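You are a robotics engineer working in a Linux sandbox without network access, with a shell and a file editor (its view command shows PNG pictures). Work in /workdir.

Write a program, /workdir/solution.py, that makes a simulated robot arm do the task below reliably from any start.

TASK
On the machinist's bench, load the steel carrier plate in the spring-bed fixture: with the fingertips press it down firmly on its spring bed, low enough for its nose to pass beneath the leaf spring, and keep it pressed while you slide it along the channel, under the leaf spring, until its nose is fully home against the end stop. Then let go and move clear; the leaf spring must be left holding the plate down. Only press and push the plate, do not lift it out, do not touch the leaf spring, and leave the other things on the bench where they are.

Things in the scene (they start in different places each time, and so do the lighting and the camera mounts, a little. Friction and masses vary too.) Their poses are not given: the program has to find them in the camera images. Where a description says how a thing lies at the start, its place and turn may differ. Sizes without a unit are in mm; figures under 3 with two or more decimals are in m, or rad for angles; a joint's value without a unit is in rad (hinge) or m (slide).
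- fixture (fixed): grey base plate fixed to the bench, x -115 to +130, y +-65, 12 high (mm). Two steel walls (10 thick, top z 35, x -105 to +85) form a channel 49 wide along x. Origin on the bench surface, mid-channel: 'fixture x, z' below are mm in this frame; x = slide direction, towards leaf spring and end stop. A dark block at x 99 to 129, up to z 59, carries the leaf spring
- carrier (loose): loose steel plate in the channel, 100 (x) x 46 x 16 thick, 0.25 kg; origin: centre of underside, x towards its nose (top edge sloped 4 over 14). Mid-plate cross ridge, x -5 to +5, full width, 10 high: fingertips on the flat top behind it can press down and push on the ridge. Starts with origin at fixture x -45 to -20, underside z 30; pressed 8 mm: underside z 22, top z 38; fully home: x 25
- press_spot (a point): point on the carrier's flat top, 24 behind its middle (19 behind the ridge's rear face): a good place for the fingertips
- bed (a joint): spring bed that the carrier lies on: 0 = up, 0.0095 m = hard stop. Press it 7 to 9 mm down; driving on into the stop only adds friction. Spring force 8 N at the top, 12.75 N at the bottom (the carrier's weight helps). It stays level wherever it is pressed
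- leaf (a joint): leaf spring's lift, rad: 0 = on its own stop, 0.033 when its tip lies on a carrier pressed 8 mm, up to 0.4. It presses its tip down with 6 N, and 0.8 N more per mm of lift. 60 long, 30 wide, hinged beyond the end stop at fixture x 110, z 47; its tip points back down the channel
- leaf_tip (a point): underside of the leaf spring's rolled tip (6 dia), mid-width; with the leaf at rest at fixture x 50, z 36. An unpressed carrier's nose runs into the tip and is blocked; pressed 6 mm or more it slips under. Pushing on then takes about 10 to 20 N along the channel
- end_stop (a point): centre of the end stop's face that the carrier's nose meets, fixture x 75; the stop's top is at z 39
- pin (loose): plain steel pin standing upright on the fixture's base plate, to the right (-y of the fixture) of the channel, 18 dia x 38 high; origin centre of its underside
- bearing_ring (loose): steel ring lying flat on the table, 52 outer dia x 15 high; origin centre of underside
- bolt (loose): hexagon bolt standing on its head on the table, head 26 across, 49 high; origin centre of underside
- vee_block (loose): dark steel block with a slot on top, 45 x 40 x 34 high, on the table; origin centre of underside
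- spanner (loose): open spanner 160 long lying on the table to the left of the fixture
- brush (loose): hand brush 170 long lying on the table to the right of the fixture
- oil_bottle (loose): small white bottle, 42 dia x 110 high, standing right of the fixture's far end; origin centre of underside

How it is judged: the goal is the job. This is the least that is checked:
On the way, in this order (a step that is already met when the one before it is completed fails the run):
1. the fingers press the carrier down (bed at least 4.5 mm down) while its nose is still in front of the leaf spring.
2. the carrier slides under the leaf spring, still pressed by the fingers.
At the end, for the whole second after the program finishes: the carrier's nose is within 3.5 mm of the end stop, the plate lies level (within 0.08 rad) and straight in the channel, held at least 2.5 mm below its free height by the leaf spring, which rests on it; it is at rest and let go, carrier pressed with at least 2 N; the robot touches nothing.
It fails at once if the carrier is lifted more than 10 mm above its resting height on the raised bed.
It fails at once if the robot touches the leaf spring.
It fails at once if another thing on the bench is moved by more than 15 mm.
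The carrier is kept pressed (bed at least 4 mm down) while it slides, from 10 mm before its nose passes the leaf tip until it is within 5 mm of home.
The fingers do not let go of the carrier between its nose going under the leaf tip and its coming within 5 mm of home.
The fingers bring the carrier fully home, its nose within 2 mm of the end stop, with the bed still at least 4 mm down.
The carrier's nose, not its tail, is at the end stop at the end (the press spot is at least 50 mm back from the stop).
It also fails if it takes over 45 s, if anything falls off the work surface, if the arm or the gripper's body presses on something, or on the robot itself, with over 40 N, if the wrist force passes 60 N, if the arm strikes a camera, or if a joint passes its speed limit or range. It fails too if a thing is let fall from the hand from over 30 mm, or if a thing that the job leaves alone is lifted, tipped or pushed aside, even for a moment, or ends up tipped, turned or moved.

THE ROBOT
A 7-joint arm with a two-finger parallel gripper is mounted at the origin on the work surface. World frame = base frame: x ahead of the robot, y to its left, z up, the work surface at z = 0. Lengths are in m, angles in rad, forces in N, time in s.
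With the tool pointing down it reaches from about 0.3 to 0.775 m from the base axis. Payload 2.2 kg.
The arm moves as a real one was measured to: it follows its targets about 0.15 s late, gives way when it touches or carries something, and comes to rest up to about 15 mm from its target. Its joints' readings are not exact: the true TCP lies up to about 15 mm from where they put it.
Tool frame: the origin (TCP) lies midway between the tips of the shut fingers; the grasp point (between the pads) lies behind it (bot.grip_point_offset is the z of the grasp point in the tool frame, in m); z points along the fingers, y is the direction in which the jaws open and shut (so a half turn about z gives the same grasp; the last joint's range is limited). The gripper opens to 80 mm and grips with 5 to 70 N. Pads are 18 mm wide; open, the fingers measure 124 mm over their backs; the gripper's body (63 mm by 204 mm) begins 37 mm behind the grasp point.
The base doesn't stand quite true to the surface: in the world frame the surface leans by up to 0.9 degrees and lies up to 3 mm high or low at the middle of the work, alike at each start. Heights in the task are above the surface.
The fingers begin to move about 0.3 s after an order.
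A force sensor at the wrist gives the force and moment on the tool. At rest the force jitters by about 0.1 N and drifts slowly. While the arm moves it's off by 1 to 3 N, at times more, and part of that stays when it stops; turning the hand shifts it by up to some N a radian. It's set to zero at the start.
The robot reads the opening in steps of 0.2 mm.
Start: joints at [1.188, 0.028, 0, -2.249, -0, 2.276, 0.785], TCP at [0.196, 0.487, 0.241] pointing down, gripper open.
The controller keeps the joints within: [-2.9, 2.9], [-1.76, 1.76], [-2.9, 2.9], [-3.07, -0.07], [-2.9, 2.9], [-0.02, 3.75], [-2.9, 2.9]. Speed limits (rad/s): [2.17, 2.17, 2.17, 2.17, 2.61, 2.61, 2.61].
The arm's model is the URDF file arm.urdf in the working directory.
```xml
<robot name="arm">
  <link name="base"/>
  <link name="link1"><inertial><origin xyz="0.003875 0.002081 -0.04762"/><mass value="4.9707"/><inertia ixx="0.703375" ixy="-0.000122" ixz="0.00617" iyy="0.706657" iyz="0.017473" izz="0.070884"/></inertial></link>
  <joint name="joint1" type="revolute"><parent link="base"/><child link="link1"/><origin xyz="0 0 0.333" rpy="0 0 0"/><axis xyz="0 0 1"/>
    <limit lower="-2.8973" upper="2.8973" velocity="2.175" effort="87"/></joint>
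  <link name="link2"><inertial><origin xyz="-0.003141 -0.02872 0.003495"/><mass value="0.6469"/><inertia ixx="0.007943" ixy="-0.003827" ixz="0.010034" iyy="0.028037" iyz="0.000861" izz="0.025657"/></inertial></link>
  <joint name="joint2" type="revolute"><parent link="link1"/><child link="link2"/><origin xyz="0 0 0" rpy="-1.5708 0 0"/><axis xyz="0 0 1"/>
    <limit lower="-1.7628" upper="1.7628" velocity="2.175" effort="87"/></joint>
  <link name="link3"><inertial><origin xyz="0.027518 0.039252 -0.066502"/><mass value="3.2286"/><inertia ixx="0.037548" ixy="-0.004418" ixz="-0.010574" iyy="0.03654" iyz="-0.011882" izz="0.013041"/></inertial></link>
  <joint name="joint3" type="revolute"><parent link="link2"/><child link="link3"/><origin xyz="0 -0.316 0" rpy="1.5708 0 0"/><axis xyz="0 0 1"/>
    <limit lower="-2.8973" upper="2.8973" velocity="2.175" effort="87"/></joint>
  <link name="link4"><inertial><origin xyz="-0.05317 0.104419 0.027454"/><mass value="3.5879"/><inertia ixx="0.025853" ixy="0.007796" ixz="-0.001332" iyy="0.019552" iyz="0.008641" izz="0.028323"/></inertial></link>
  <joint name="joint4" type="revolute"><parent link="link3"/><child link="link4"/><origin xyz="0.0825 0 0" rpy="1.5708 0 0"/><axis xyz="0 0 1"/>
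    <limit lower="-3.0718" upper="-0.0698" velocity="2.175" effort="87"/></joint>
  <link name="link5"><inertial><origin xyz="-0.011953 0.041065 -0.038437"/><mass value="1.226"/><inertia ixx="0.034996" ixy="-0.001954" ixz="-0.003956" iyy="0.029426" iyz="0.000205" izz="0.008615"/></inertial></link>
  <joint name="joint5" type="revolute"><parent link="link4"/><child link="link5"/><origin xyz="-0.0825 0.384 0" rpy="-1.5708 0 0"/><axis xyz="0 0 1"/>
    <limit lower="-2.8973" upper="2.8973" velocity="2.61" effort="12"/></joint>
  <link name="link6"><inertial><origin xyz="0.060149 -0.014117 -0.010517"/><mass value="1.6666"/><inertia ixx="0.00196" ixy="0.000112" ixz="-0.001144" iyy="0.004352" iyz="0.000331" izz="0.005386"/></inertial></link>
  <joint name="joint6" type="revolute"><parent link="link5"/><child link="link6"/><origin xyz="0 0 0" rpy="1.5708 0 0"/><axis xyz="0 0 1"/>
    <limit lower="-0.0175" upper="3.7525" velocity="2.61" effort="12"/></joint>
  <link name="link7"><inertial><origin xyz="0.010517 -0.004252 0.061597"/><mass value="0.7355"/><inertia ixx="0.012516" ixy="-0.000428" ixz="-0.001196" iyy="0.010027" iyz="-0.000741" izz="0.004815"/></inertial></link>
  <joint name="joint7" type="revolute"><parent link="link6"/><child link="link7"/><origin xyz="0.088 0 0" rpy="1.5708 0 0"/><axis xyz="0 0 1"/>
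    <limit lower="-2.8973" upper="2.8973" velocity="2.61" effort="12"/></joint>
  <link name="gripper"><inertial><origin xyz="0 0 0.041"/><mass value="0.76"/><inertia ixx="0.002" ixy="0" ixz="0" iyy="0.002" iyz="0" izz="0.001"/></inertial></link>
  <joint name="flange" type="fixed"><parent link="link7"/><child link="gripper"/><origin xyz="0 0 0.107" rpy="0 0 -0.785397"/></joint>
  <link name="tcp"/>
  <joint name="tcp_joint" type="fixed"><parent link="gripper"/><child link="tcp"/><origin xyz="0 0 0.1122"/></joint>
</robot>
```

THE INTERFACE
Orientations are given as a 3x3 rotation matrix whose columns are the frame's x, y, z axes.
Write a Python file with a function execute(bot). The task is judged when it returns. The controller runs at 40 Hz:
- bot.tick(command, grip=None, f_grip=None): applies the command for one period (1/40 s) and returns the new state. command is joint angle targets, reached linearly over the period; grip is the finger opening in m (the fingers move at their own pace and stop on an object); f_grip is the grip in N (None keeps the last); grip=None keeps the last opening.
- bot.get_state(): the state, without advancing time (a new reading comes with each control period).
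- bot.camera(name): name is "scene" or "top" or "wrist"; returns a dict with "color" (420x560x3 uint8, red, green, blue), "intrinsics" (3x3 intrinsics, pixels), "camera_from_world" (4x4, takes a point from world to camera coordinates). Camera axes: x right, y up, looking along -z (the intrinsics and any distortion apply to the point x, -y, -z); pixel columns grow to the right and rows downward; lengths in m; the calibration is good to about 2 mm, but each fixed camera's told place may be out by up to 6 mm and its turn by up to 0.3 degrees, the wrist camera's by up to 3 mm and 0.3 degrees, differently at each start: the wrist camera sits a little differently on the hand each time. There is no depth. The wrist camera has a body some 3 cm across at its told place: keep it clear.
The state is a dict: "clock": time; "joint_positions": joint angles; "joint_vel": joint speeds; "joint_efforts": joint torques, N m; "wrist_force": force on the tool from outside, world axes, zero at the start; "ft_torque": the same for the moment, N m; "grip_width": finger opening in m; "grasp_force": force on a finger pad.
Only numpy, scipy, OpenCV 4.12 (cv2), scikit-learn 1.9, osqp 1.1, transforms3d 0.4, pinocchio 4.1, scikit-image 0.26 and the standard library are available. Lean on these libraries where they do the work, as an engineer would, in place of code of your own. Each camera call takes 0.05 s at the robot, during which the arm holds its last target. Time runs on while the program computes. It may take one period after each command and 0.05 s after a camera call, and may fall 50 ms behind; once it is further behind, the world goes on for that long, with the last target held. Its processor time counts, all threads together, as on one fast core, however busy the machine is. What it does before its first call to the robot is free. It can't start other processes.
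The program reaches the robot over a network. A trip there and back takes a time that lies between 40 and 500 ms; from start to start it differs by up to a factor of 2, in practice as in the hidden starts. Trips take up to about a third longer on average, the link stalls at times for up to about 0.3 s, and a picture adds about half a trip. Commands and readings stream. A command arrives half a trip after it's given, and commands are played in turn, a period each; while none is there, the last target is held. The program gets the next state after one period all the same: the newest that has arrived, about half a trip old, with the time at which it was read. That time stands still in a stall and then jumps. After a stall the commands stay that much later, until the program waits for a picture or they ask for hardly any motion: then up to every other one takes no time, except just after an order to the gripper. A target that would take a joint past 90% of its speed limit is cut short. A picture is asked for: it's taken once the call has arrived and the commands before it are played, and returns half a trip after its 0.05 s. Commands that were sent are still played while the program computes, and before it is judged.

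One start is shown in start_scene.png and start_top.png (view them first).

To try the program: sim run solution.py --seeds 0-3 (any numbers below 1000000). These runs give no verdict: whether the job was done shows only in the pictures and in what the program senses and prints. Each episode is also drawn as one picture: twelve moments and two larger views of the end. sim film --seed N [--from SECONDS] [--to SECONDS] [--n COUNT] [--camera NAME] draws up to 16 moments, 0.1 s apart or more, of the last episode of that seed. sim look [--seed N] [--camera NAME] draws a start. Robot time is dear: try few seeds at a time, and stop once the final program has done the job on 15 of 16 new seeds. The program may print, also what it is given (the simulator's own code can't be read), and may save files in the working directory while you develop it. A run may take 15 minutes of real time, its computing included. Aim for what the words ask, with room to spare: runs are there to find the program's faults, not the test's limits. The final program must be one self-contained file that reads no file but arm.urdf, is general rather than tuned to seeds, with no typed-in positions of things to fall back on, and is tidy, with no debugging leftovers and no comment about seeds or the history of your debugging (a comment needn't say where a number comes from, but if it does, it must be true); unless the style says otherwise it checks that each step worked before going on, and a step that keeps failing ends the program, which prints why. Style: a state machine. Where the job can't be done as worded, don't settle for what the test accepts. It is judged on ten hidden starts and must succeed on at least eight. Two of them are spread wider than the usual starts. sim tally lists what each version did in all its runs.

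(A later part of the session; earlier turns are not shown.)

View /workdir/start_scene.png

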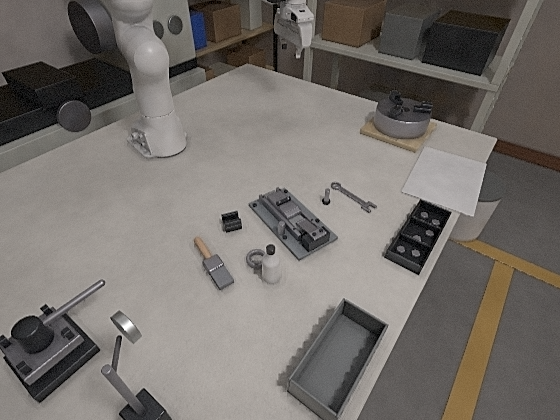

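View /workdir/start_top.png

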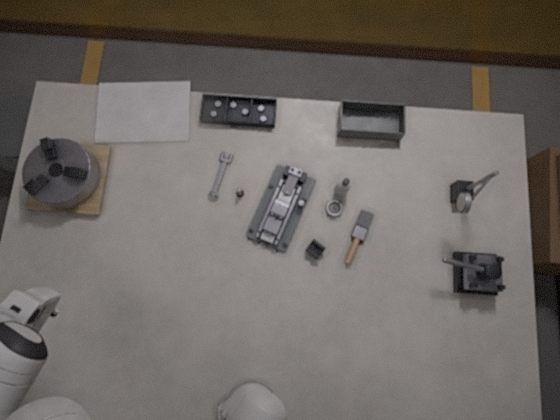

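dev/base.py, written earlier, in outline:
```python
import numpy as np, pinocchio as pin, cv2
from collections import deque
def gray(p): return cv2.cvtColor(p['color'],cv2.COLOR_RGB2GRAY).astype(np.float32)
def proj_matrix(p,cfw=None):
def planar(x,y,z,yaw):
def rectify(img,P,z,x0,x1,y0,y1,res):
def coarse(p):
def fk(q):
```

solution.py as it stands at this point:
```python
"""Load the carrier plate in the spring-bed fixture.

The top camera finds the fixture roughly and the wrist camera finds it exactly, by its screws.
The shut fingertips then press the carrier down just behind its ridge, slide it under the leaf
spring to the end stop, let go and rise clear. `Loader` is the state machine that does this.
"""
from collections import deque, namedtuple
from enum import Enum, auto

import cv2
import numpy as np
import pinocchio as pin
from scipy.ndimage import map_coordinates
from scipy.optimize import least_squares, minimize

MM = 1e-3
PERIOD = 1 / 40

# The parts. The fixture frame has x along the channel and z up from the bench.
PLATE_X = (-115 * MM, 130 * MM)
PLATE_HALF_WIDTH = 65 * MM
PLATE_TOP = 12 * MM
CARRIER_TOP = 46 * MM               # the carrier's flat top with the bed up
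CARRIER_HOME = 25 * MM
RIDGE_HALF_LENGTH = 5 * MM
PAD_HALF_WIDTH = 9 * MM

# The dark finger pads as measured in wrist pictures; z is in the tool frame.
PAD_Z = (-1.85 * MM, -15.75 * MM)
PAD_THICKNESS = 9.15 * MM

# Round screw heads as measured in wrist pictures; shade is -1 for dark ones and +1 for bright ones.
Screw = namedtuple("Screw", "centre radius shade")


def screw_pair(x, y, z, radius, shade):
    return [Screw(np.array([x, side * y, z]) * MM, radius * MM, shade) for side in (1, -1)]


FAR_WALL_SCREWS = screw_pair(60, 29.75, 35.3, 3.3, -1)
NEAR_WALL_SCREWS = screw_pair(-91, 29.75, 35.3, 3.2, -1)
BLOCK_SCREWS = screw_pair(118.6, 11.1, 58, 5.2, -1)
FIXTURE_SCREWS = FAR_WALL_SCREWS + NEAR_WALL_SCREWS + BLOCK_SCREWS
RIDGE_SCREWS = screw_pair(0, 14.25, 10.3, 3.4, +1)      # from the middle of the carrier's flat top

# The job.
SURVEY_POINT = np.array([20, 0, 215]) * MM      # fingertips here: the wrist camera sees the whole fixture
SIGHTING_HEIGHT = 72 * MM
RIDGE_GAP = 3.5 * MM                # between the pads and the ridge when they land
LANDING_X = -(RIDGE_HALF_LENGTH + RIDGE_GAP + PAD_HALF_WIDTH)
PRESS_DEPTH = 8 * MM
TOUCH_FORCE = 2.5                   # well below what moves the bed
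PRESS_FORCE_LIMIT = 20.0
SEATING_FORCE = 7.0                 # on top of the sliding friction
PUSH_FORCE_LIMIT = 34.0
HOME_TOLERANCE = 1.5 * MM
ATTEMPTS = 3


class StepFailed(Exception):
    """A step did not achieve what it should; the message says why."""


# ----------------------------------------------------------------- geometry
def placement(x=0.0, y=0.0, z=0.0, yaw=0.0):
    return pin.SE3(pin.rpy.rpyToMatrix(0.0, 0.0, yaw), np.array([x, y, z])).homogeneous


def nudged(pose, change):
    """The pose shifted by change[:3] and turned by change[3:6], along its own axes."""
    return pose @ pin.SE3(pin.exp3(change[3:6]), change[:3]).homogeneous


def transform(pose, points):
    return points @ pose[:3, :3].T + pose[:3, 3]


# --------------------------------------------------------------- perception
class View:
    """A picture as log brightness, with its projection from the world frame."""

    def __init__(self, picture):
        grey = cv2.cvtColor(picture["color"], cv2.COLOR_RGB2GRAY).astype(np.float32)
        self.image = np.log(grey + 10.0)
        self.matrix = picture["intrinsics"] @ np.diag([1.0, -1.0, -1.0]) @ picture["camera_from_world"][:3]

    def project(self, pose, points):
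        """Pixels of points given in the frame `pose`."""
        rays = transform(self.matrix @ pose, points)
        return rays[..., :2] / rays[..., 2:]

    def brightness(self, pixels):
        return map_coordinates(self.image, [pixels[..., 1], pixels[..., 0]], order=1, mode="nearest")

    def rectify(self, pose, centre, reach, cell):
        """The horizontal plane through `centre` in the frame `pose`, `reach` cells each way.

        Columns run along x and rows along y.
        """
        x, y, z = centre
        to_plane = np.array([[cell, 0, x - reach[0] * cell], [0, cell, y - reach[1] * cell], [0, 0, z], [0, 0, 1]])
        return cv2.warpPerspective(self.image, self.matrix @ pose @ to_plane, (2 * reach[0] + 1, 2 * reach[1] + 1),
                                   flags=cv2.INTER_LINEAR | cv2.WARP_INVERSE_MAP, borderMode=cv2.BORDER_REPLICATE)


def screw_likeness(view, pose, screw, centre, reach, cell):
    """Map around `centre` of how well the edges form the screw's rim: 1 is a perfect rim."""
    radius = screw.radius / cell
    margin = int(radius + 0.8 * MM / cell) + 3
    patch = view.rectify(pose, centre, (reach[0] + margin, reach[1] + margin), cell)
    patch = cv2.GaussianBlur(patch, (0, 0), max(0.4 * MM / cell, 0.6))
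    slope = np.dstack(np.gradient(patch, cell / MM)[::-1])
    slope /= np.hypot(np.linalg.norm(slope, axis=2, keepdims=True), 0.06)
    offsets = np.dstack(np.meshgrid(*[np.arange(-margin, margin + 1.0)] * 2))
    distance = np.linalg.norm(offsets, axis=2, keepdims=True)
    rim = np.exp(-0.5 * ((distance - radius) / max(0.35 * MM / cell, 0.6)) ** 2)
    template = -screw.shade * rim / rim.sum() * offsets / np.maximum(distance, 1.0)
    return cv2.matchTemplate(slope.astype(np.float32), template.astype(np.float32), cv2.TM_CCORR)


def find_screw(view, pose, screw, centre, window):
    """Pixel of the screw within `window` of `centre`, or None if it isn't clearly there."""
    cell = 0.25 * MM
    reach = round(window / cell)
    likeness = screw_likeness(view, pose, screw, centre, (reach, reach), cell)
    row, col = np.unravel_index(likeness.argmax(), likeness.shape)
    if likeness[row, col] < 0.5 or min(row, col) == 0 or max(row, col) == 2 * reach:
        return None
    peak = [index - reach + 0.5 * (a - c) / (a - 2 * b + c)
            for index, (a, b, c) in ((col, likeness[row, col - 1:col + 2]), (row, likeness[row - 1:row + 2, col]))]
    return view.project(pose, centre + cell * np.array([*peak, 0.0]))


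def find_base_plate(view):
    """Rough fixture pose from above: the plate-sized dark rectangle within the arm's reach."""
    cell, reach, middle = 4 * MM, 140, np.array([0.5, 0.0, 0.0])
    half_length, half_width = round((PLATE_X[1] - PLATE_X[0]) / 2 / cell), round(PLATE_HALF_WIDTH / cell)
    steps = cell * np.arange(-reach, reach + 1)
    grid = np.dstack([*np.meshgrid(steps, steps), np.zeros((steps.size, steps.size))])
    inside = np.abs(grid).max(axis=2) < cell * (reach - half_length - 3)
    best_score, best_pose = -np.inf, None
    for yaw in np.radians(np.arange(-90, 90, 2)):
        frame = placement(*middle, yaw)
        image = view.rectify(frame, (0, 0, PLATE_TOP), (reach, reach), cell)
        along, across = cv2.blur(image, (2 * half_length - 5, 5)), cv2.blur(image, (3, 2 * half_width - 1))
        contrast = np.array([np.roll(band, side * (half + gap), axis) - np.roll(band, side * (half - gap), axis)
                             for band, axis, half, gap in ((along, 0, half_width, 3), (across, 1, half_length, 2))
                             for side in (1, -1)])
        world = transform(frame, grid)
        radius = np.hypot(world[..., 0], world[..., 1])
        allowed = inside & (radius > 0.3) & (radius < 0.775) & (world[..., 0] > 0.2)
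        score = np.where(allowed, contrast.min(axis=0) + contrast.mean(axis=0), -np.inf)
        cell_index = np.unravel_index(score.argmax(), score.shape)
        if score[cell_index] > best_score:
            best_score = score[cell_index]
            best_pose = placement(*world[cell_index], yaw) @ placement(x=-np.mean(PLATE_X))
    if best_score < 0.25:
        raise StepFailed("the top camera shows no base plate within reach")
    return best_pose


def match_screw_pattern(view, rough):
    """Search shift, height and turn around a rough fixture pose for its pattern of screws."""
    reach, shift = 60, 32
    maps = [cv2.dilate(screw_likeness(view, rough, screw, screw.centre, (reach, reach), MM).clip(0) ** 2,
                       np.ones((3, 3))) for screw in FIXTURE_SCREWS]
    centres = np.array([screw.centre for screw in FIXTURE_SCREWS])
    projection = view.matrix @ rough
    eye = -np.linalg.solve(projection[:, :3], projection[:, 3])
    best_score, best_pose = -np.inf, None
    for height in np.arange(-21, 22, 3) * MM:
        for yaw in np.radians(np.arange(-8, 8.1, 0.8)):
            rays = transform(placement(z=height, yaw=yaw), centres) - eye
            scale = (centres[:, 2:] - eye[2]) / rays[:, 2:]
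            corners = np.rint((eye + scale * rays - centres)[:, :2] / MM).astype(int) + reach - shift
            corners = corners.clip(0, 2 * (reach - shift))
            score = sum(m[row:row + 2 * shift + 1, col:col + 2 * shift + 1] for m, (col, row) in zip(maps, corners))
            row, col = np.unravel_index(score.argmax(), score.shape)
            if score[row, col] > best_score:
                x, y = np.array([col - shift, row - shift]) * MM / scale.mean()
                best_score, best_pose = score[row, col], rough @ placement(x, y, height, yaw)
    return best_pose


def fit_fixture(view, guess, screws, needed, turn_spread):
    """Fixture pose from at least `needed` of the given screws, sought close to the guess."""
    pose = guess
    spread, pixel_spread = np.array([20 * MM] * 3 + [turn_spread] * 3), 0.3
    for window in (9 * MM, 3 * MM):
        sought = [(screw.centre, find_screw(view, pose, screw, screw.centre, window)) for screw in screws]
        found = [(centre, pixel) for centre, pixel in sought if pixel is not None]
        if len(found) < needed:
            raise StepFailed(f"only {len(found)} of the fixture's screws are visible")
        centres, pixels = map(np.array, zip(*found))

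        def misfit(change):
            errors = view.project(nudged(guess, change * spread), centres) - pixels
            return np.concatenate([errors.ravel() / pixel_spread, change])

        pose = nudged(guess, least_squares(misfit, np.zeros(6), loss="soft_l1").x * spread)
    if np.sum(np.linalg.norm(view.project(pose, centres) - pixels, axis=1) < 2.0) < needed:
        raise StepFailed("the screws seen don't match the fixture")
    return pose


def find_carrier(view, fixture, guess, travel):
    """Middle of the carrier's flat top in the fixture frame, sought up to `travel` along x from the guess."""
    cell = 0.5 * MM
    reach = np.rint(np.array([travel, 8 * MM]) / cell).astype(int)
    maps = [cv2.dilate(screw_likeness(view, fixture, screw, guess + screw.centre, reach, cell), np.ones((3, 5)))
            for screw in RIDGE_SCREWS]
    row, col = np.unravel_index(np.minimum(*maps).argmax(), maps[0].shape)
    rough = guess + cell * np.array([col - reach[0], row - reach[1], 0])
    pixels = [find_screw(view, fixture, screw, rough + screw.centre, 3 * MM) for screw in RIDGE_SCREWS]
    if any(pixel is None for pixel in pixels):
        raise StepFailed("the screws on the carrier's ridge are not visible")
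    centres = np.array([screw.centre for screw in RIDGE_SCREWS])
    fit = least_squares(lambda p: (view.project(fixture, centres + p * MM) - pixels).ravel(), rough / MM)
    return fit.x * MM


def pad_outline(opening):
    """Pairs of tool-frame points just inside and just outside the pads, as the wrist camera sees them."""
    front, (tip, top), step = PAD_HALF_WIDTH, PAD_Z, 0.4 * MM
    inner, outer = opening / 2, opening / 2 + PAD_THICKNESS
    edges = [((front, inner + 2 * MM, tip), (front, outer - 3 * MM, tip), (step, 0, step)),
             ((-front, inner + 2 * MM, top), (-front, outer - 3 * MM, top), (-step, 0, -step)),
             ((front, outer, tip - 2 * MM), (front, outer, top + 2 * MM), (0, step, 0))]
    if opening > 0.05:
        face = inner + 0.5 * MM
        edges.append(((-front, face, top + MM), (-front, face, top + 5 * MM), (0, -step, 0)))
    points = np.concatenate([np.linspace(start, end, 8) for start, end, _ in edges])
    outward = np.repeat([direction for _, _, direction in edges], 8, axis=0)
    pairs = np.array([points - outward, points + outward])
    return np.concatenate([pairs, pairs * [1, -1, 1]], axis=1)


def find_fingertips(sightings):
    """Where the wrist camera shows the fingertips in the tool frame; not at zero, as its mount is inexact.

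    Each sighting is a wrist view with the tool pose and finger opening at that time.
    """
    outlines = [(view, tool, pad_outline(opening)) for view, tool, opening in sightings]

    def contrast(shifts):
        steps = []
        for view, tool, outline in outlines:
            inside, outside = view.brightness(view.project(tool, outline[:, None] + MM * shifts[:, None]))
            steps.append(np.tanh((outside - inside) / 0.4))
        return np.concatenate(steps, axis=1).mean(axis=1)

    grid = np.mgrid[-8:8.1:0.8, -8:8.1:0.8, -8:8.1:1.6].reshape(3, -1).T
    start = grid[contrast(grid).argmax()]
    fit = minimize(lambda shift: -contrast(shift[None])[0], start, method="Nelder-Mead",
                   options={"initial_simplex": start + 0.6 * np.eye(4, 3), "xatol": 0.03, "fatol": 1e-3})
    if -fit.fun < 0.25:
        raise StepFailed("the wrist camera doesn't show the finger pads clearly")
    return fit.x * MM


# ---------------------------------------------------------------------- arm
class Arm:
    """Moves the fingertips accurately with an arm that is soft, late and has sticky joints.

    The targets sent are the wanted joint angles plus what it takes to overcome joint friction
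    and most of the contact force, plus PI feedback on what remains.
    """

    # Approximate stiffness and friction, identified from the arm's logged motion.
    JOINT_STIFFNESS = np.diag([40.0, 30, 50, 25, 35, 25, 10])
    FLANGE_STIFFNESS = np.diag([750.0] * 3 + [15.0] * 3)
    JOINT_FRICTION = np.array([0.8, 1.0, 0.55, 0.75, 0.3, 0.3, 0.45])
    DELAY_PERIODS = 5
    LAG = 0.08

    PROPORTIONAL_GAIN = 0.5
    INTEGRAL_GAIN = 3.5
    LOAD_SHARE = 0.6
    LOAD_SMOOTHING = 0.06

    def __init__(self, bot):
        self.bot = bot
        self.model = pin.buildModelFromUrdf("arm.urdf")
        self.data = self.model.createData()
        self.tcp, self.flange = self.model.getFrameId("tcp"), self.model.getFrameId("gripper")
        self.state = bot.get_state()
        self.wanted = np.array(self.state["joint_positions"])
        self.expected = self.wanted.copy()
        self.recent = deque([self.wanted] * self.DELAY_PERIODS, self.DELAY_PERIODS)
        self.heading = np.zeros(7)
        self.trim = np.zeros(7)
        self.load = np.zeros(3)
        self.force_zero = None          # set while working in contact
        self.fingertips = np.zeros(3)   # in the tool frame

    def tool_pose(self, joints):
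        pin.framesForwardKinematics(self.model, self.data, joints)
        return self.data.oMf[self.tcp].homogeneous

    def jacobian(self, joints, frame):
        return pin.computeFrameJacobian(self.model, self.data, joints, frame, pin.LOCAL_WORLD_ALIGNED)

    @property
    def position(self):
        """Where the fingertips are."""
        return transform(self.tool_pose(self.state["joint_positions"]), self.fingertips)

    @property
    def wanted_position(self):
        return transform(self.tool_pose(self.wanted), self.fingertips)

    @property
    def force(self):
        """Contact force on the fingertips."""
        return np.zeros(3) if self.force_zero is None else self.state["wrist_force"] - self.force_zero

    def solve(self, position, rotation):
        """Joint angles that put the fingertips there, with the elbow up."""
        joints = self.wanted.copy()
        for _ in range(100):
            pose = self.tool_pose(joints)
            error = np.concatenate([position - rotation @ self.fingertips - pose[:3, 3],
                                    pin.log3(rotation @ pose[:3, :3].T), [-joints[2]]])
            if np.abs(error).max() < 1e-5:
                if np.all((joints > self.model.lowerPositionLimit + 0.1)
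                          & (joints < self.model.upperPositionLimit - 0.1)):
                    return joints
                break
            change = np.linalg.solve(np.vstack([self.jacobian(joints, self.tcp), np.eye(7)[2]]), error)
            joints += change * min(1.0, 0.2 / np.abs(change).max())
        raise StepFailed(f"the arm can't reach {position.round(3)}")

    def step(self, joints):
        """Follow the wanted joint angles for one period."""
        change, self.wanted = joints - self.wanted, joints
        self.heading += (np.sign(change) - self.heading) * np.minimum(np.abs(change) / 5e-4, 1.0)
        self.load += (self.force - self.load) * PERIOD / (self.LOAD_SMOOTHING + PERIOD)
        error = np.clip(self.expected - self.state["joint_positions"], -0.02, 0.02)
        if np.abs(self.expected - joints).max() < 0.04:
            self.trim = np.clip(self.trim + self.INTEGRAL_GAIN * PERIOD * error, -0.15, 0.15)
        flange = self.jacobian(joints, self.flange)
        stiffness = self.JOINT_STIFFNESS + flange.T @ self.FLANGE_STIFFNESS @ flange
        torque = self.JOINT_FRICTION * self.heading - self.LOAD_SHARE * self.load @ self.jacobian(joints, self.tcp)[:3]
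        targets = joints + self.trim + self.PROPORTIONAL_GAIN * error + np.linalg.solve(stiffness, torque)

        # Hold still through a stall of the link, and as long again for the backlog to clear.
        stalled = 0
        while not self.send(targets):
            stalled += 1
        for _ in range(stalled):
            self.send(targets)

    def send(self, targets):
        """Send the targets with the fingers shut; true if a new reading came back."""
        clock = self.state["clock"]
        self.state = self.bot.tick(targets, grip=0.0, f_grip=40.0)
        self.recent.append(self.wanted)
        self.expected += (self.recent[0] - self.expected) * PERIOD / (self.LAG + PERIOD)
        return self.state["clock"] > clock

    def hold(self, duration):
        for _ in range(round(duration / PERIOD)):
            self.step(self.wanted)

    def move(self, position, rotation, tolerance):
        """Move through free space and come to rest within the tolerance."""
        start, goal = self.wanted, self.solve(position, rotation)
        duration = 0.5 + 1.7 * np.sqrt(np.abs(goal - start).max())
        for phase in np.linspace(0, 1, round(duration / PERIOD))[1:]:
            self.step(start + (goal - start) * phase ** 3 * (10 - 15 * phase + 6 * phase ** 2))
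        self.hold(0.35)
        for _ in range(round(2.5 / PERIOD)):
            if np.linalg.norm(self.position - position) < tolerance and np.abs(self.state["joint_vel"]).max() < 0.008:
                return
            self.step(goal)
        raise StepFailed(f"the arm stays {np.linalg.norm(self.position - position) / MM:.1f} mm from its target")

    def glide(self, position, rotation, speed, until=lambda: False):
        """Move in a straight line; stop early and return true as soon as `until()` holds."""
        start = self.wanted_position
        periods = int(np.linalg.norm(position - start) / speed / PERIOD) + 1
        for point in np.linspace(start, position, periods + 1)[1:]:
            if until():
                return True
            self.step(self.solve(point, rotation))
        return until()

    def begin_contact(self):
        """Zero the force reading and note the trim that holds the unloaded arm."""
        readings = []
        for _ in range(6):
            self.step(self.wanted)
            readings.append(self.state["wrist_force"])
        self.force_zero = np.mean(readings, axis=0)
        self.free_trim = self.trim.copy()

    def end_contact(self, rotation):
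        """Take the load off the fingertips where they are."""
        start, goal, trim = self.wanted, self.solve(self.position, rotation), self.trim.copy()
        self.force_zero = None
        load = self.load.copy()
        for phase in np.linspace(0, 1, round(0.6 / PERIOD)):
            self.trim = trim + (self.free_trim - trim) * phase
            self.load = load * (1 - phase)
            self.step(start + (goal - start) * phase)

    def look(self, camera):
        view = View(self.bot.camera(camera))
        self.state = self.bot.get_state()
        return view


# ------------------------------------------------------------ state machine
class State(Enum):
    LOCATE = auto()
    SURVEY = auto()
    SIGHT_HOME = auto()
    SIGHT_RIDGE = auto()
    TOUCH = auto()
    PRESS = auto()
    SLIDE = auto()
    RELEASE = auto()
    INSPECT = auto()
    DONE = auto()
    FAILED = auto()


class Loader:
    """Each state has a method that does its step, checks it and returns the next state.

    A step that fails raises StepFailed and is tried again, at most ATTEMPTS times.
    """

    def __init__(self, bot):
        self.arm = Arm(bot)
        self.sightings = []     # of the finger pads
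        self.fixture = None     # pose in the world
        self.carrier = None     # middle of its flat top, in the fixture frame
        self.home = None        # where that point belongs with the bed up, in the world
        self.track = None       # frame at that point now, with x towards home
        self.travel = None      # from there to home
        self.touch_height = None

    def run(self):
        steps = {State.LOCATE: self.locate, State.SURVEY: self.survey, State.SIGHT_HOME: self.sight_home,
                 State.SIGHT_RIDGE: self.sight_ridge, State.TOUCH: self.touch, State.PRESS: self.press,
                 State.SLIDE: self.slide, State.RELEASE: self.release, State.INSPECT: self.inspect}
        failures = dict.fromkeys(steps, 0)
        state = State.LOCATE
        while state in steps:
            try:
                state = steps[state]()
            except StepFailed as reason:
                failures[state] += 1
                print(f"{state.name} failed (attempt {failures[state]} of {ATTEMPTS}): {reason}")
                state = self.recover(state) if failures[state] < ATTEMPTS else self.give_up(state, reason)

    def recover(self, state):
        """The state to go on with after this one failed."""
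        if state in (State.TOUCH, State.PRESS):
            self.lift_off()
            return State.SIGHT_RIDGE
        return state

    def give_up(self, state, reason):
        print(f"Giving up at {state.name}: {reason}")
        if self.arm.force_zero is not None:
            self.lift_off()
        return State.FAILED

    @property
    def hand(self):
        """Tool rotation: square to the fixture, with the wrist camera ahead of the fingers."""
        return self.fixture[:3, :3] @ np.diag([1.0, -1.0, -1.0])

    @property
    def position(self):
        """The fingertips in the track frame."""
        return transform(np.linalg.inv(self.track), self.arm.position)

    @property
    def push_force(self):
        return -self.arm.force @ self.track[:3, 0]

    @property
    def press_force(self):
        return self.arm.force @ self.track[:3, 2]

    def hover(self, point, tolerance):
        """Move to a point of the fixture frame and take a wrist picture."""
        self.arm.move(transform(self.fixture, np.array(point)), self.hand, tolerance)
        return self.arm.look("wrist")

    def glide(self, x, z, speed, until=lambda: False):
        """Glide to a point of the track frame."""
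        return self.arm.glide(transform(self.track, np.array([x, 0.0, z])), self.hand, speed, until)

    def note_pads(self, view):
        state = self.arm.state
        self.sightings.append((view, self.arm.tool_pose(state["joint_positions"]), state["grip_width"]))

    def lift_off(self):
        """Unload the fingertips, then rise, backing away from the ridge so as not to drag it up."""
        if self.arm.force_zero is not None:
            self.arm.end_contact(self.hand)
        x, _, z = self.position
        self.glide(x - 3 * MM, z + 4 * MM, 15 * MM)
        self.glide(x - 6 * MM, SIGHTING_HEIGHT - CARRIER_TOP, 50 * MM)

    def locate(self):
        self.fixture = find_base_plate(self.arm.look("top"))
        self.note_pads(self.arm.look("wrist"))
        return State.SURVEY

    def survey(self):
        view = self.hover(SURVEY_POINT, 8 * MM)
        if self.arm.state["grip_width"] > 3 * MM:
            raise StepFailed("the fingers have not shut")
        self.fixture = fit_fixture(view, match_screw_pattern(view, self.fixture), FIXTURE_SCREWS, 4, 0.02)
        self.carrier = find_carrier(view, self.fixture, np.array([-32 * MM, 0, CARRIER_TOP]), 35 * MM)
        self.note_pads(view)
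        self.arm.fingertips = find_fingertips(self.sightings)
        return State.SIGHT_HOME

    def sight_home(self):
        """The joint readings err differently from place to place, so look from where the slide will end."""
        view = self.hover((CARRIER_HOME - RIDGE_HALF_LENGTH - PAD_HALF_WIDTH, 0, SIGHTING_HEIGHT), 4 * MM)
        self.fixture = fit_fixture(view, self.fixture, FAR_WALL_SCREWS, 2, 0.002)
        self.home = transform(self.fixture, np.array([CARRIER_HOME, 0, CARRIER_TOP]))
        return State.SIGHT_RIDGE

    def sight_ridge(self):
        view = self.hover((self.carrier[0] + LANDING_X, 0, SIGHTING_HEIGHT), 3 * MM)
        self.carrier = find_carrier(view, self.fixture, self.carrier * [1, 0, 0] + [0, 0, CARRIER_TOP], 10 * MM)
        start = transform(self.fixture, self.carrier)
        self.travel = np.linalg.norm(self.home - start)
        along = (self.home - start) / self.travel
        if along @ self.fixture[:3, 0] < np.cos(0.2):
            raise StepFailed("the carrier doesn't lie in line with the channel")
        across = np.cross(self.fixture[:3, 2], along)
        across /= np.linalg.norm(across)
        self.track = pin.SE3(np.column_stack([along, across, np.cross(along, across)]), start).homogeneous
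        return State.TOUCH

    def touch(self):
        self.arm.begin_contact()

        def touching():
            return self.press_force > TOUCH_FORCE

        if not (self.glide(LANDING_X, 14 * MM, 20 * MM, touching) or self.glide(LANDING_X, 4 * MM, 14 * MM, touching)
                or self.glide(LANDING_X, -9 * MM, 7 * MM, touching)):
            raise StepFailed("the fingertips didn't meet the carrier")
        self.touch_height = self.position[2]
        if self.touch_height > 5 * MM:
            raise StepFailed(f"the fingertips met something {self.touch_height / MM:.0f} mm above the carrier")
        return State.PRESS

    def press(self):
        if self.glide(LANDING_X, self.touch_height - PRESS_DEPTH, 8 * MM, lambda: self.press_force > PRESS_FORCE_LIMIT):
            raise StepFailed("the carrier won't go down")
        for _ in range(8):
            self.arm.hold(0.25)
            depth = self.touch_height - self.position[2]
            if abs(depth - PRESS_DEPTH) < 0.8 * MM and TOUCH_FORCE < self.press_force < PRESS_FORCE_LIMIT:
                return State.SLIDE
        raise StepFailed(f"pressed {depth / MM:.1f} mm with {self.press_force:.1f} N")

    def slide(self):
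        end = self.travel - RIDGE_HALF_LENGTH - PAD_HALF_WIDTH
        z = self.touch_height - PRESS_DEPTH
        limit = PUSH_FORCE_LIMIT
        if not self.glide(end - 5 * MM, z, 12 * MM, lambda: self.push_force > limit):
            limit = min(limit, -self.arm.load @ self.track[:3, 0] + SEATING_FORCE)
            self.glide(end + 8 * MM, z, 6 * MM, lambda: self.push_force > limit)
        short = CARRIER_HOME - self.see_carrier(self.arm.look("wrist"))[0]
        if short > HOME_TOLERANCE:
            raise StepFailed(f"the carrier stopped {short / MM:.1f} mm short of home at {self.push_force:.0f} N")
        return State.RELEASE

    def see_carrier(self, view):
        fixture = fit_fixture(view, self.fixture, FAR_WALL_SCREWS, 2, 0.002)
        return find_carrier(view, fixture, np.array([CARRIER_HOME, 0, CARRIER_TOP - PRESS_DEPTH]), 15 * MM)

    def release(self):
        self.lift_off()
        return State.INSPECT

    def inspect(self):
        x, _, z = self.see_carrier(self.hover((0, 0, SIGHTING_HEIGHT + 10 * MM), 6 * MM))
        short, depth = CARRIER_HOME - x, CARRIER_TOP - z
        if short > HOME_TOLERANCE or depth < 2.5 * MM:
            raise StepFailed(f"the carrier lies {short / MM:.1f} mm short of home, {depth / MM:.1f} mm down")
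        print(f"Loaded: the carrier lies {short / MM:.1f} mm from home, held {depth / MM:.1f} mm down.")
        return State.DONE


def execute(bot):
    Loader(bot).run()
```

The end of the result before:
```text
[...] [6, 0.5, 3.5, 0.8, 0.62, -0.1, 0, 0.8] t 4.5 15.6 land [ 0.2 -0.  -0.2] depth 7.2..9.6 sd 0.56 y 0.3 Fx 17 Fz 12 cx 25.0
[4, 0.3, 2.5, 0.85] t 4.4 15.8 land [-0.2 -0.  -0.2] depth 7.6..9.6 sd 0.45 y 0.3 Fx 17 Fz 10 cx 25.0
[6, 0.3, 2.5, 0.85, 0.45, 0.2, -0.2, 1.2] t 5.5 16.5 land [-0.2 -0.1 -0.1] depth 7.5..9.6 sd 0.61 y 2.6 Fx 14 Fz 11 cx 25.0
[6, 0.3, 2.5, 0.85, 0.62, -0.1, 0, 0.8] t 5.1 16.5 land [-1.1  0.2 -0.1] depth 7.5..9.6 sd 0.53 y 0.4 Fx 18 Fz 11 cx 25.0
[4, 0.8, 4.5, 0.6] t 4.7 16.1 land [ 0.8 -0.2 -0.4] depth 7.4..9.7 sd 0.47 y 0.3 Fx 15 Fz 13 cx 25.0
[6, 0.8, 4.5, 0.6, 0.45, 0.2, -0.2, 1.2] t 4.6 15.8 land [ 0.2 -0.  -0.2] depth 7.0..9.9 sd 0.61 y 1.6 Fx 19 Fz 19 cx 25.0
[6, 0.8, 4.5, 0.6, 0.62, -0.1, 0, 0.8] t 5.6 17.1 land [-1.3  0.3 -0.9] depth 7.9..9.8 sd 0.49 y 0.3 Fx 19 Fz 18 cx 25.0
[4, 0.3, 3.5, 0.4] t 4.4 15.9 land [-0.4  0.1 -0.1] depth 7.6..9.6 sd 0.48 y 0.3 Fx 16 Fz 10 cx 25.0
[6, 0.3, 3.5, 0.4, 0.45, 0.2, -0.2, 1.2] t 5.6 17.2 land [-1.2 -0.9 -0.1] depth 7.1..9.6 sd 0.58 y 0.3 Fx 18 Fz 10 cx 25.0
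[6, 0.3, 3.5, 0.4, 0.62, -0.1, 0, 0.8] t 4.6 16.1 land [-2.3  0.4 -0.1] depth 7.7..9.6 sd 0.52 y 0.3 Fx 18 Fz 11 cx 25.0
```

```bash
cd /workdir; cat > dev/logged.py <<'E'
import sys,pickle,glob; sys.path.insert(0,'/workdir')
import numpy as np, solution as S
MM=1e-3; PROBE=True
np.set_printoptions(precision=1,suppress=True,linewidth=200)
class Rec:
    def __init__(s,b): s.b=b; s.log=[]; s.pics=[]; s.L=None; s.name=''
    def get_state(s): return s.b.get_state()
    def tick(s,c,**k):
        st=s.b.tick(c,**k); s.log.append((s.name,c,st,s.L.arm.wanted,s.L.arm.force_zero)); return st
    def camera(s,n):
        c=s.b.camera(n); s.pics.append((s.name,n,c,s.b.get_state())); return c
def execute(bot):
    r=Rec(bot); L=r.L=S.Loader(r); seen=[]
    sc=L.see_carrier
    def see(v): c=sc(v); seen.append(c); print('   seen',(c/MM).round(2).tolist()); return c
    L.see_carrier=see
    def wrap(n):
        f=getattr(L,n)
        def g():
            r.name=n
            if n=='release' and PROBE:
                r.name='probe'; p=L.position; F0=L.press_force; w=S.transform(np.linalg.inv(L.track),L.arm.wanted_position)
                L.glide(w[0],w[2]-.008,.004,lambda:L.press_force>F0+8); print('   stop at depth',(L.touch_height-L.position[2])/MM,L.press_force); see(L.arm.look('wrist')); r.name=n
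            try: return f()
            finally:
                print(f"{L.arm.state['clock']:5.1f} {n}",end=' ')
                if n=='survey': print('tip',L.arm.fingertips/MM,'carrier',L.carrier/MM,L.fixture[:3,3]/MM,np.degrees(S.pin.rpy.matrixToRpy(L.fixture[:3,:3])))
                elif n=='sight_ridge' and L.track is not None: print('carrier',L.carrier/MM,'travel',round(L.travel/MM,1),'pos',L.position/MM)
                elif n in('touch','press','slide'): print('pos',L.position/MM,'F',L.arm.force@L.track[:3,:3],('past end %.1f'%((L.position[0]-L.travel)/MM+14)) if n=='slide' else '')
                else: print()
        setattr(L,n,g)
    for n in 'locate survey sight_home sight_ridge touch press slide release inspect'.split(): wrap(n)
    try: L.run()
    finally:
        f='data/r_%03d.pkl'%len(glob.glob('data/r_*')); print(f)
        pickle.dump(dict(log=r.log,pics=r.pics,track=L.track,tip=L.arm.fingertips,touch=L.touch_height,travel=L.travel,fixture=L.fixture),open(f,'wb'))
E
cat > dev/plot.py <<'E'
import sys,pickle; sys.path.insert(0,'/workdir')
from base import *
import solution as S
def series(f):
    o=pickle.load(open(f,'rb')); Ti=np.linalg.inv(o['track']); R=[];N=[]
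    for n,c,s,w,z in o['log']:
        if n in('touch','press','slide','probe','release'):
            p=S.transform(Ti@fk(s['joint_positions']),o['tip'])*1e3; pw=S.transform(Ti@fk(w),o['tip'])*1e3
            if z is not None: z0=z
            if not R: z0=s['wrist_force']
            R.append(np.r_[s['clock'],p,pw,Ti[:3,:3]@(s['wrist_force']-z0)]); N.append(n)
    return o,np.array(R),np.array(N)
if __name__=='__main__':
  ims=[]
  for f in sys.argv[1:]:
    o,R,N=series(f); im=np.full((480,950,3),255,np.uint8); t=(R[:,0]-R[0,0])*65+30
    for v in range(-15,35,5): cv2.line(im,(0,330-v*10),(950,330-v*10),(220,)*3); cv2.putText(im,str(v),(0,330-v*10),0,.4,(0,0,0))
    for v in(-7,-9): cv2.line(im,(0,330-v*10),(950,330-v*10),(160,255,160))
    for i in np.nonzero(N[1:]!=N[:-1])[0]: cv2.line(im,(int(t[i]),0),(int(t[i]),480),(180,)*3); cv2.putText(im,N[i+1],(int(t[i]),470),0,.4,(0,0,0))
    for k,(y,c,l) in enumerate(((R[:,3]-o['touch']*1e3,(0,0,0),'z'),(R[:,2],(0,160,0),'y'),(R[:,4]-R[:,1],(200,0,200),'x lag'),(-R[:,7],(0,0,255),'push'),(R[:,9],(255,0,0),'press'),(R[:,8],(0,180,220),'Fy'),((R[:,1]+17.5)/3,(140,140,140),'x/3'))):
        cv2.polylines(im,[np.c_[t,330-y*10].astype(np.int32)],False,c,1,cv2.LINE_AA); cv2.putText(im,l,(150+k*70,14),0,.5,c)
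    cv2.putText(im,f,(700,14),0,.5,(0,0,0)); ims.append(im)
  if len(ims)%2: ims.append(ims[0]*0)
  cv2.imwrite('m.png',np.vstack([np.hstack(ims[i:i+2]) for i in range(0,len(ims),2)]))
E
sim run dev/logged.py --seeds 0-1; python dev/plot.py data/r_00[01].pkl
```

View /workdir/m.png

```text
seed 0: ran (21.47 s, 0.47 s of it while the program computed)
  peaks (forces smoothed over 0.04 s; joint_speed as a share of its limit): {'wrist_N': 35.4, 'joint_speed': 0.46}
  printed:
      0.5 locate 
      3.6 survey tip [-2.3  2.1 -3. ] carrier [-26.8   0.2  43. ] [525.4 -58.8   3.3] [ -0.6  -0.9 -26.4]
      6.0 sight_home 
      7.6 sight_ridge carrier [-25.6   2.1  45. ] travel 50.7 pos [-18.5  -3.6  28.5]
      9.5 touch pos [-17.2  -0.6   2.9] F [-1.2 -1.1  3.5] 
     10.6 press pos [-17.4  -0.2  -5. ] F [ 0.3 -2.6  8.1] 
       seen [24.24, 0.66, 37.98]
     16.4 slide pos [36.9  0.2 -4.8] F [-14.6   1.1   2.6] past end 0.2
       stop at depth 9.684501112808823 11.66538927450819
       seen [24.26, 0.45, 35.67]
     18.9 release 
       seen [24.2, 0.52, 36.94]
    Loaded: the carrier lies 0.8 mm from home, held 9.1 mm down.
     20.1 inspect 
    data/r_000.pkl
seed 1: ran (25.96 s, 0.45 s of it while the program computed)
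  peaks (forces smoothed over 0.04 s; joint_speed as a share of its limit): {'wrist_N': 40.52, 'joint_speed': 0.34}
  printed:
      0.5 locate 
      3.2 survey tip [-2.7 -0.9 -1.7] carrier [-38.7   0.4  44.3] [494.4 213.8   0.8] [-0.5 -0.2 27. ]
      5.3 sight_home 
      7.2 sight_ridge carrier [-37.4   2.6  45.2] travel 62.5 pos [-18.8  -3.3  28.3]
      9.3 touch pos [-17.9   0.2   1.5] F [-1.2  0.1  3.4] 
     10.4 press pos [-17.3   0.1  -6.1] F [-0.   0.7  8. ] 
     17.1 slide pos [48.   0.  -6.6] F [-13.1  -0.1   3.2] past end -0.5
    SLIDE failed (attempt 1 of 3): the screws on the carrier's ridge are not visible
       seen [19.28, 6.22, 35.15]
     19.8 slide pos [48.6 -0.1 -6.1] F [-23.9   0.2   0.7] past end 0.2
    SLIDE failed (attempt 2 of 3): the carrier stopped 5.7 mm short of home at 24 N
     23.0 slide pos [49.2 -0.  -5.9] F [-40.   -1.3   7.4] past end 0.7
    SLIDE failed (attempt 3 of 3): the screws on the carrier's ridge are not visible
    Giving up at SLIDE: the screws on the carrier's ridge are not visible
    data/r_001.pkl
seed 0 drawn, picture: /workdir/pics/film_7_0.png
seed 1 drawn, picture: /workdir/pics/film_7_1.png
2 run
```

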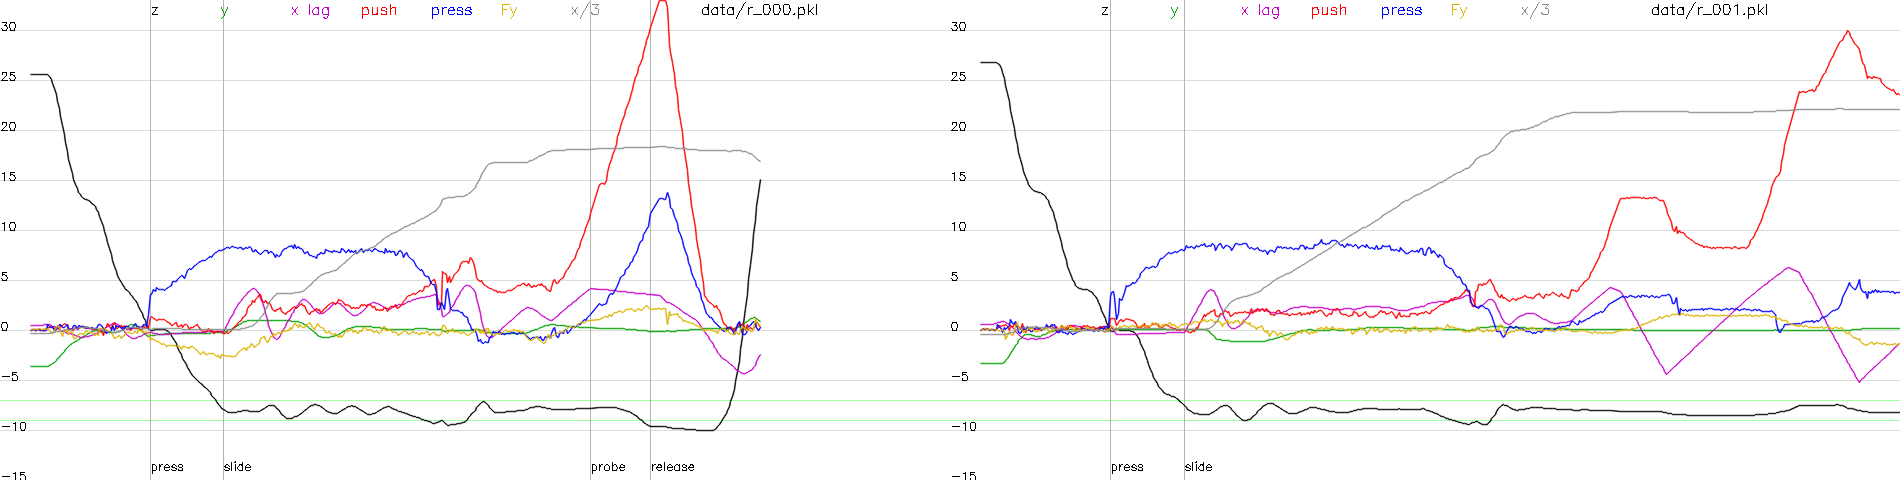

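```bash
cd /workdir; cat > dev/show.py <<'E'
import cv2,numpy as np,pickle,sys
rows=[]
for f in sys.argv[1:]:
    o=pickle.load(open(f,'rb')); P=[p for p in o['pics'] if p[1]=='wrist' and p[0] in('sight_home','sight_ridge','slide','inspect')]
    P=(P+P[-1:]*4)[:4]; rows.append(np.hstack([p[2]['color'][:,80:,::-1] for p in P]))
cv2.imwrite('m.png',np.vstack(rows))
E
python dev/show.py data/r_000.pkl data/r_001.pkl
```

View /workdir/m.png

View /workdir/pics/film_7_0.png

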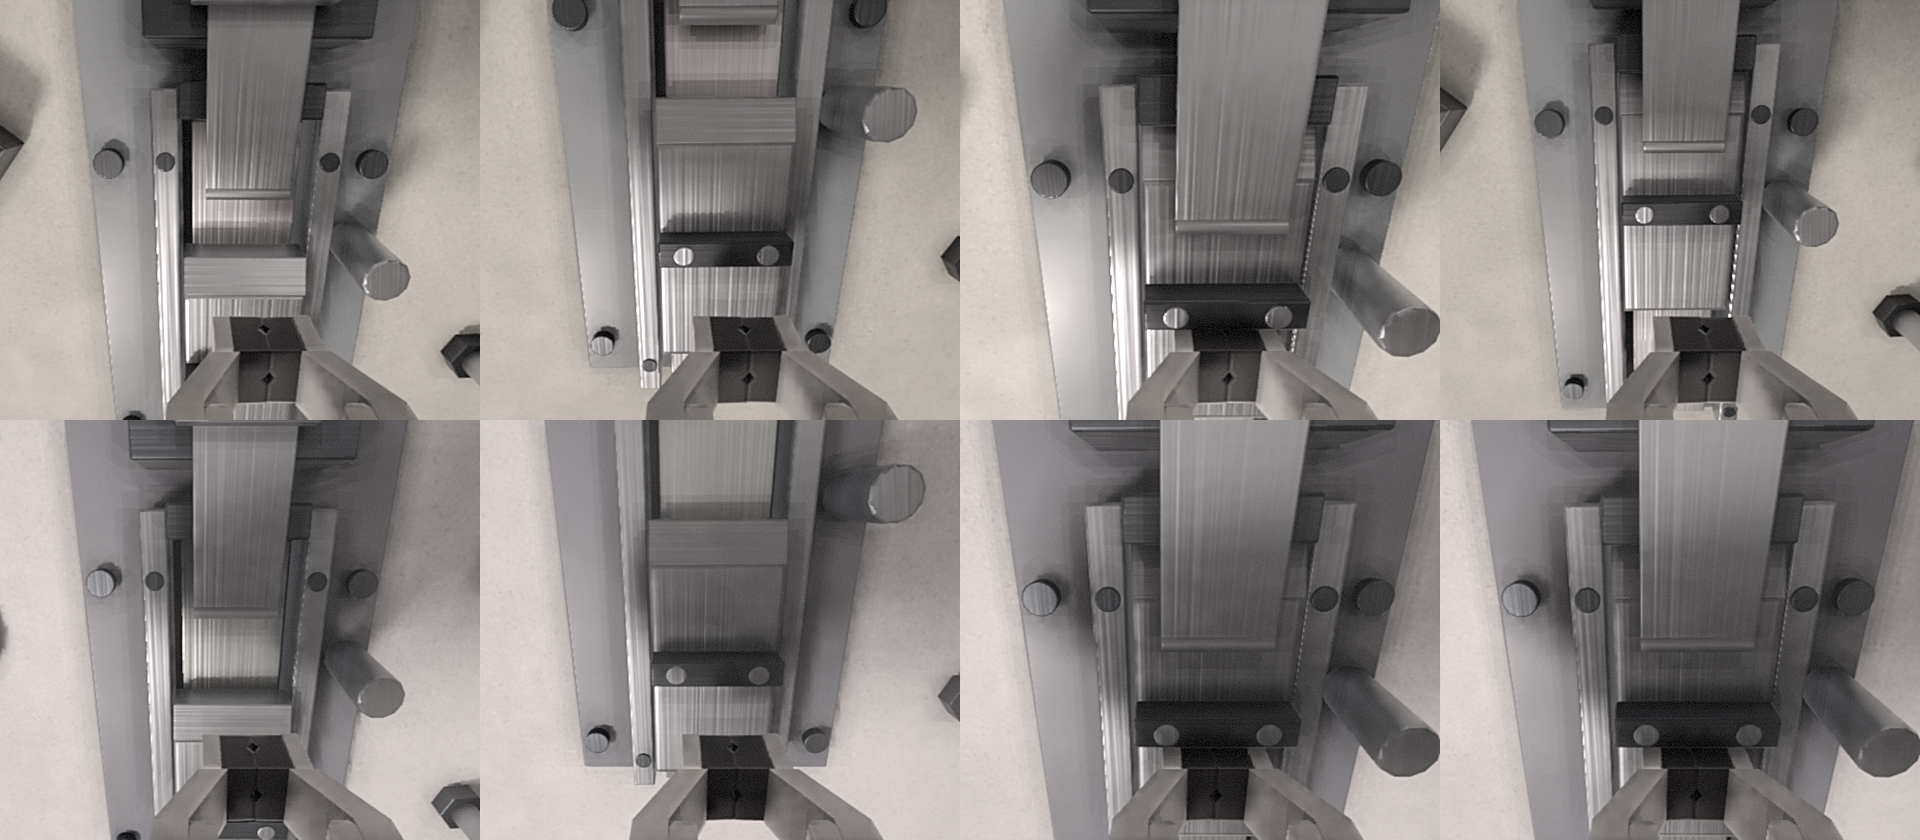

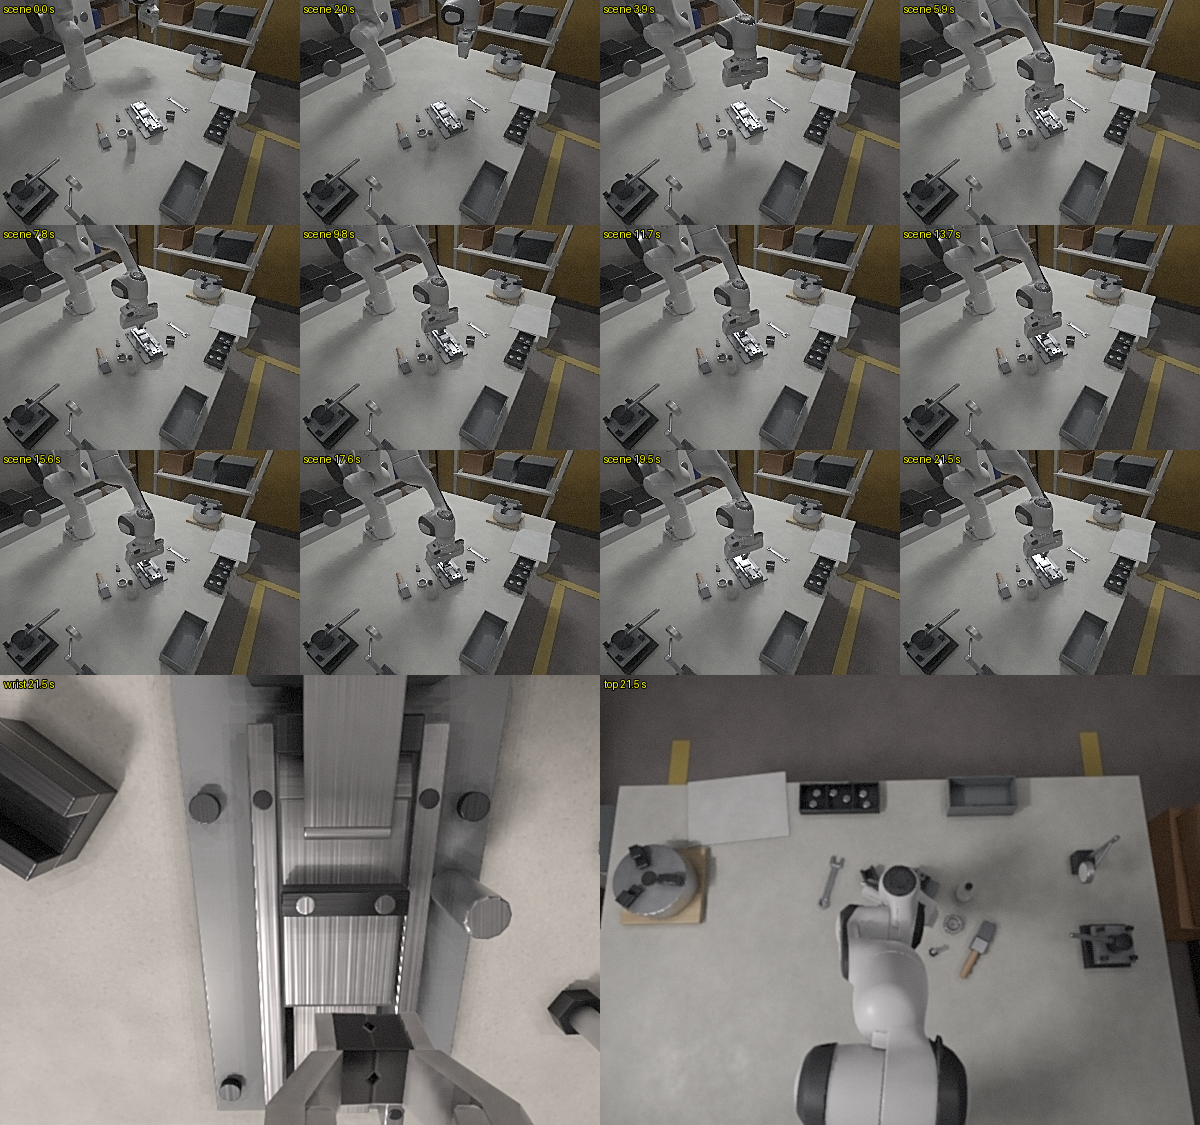

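```bash
cd /workdir; sed -i 's/screw_pair(60, 29.75/screw_pair(60, 29.5/; s/screw_pair(-91, 29.75/screw_pair(-90, 29.5/; s/screw_pair(118.6, 11.1, 58/screw_pair(118, 11, 58/; s/screw_pair(0, 14.25/screw_pair(0, 14/' solution.py; cat > dev/dbg.py <<'E'
import sys,pickle; sys.path.insert(0,'/workdir')
from solution import *
np.set_printoptions(precision=2,suppress=True,linewidth=200)
o=pickle.load(open('data/r_001.pkl','rb'))
for n,cam,c,s in o['pics']:
    if n=='slide':
        v=View(c); T=o['fixture']
        for sc in FAR_WALL_SCREWS:
            l=screw_likeness(v,T,sc,sc.centre,(36,36),.25*MM); print(l.max(),np.unravel_index(l.argmax(),l.shape),find_screw(v,T,sc,sc.centre,9*MM))
        F=fit_fixture(v,T,FAR_WALL_SCREWS,2,.002); print((np.linalg.inv(T)@F)[:3,3]/MM)
        for sc in RIDGE_SCREWS:
            l=screw_likeness(v,F,sc,sc.centre+[.025,0,.038],(30,16),.5*MM); print(l.max(),np.unravel_index(l.argmax(),l.shape))
E
python dev/dbg.py
```

```text
0.79894096 (np.int64(39), np.int64(37)) [227.97 178.8 ]
0.6317607 (np.int64(6), np.int64(48)) [472.92 168.57]
[ 6.39 -5.91 12.64]
0.73991215 (np.int64(24), np.int64(40))
0.64495593 (np.int64(32), np.int64(35))
0.79318595 (np.int64(39), np.int64(39)) [227.47 179.43]
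0.61687887 (np.int64(5), np.int64(51)) [472.71 167.91]
[ 4.69 -2.21 12.7 ]
0.75449467 (np.int64(20), np.int64(42))
0.68377477 (np.int64(28), np.int64(40))
0.78798985 (np.int64(39), np.int64(40)) [228.14 179.43]
0.606169 (np.int64(5), np.int64(54)) [473.66 168.07]
[ 7.49 -6.1  13.09]
0.70893633 (np.int64(24), np.int64(40))
0.6376202 (np.int64(32), np.int64(35))
```

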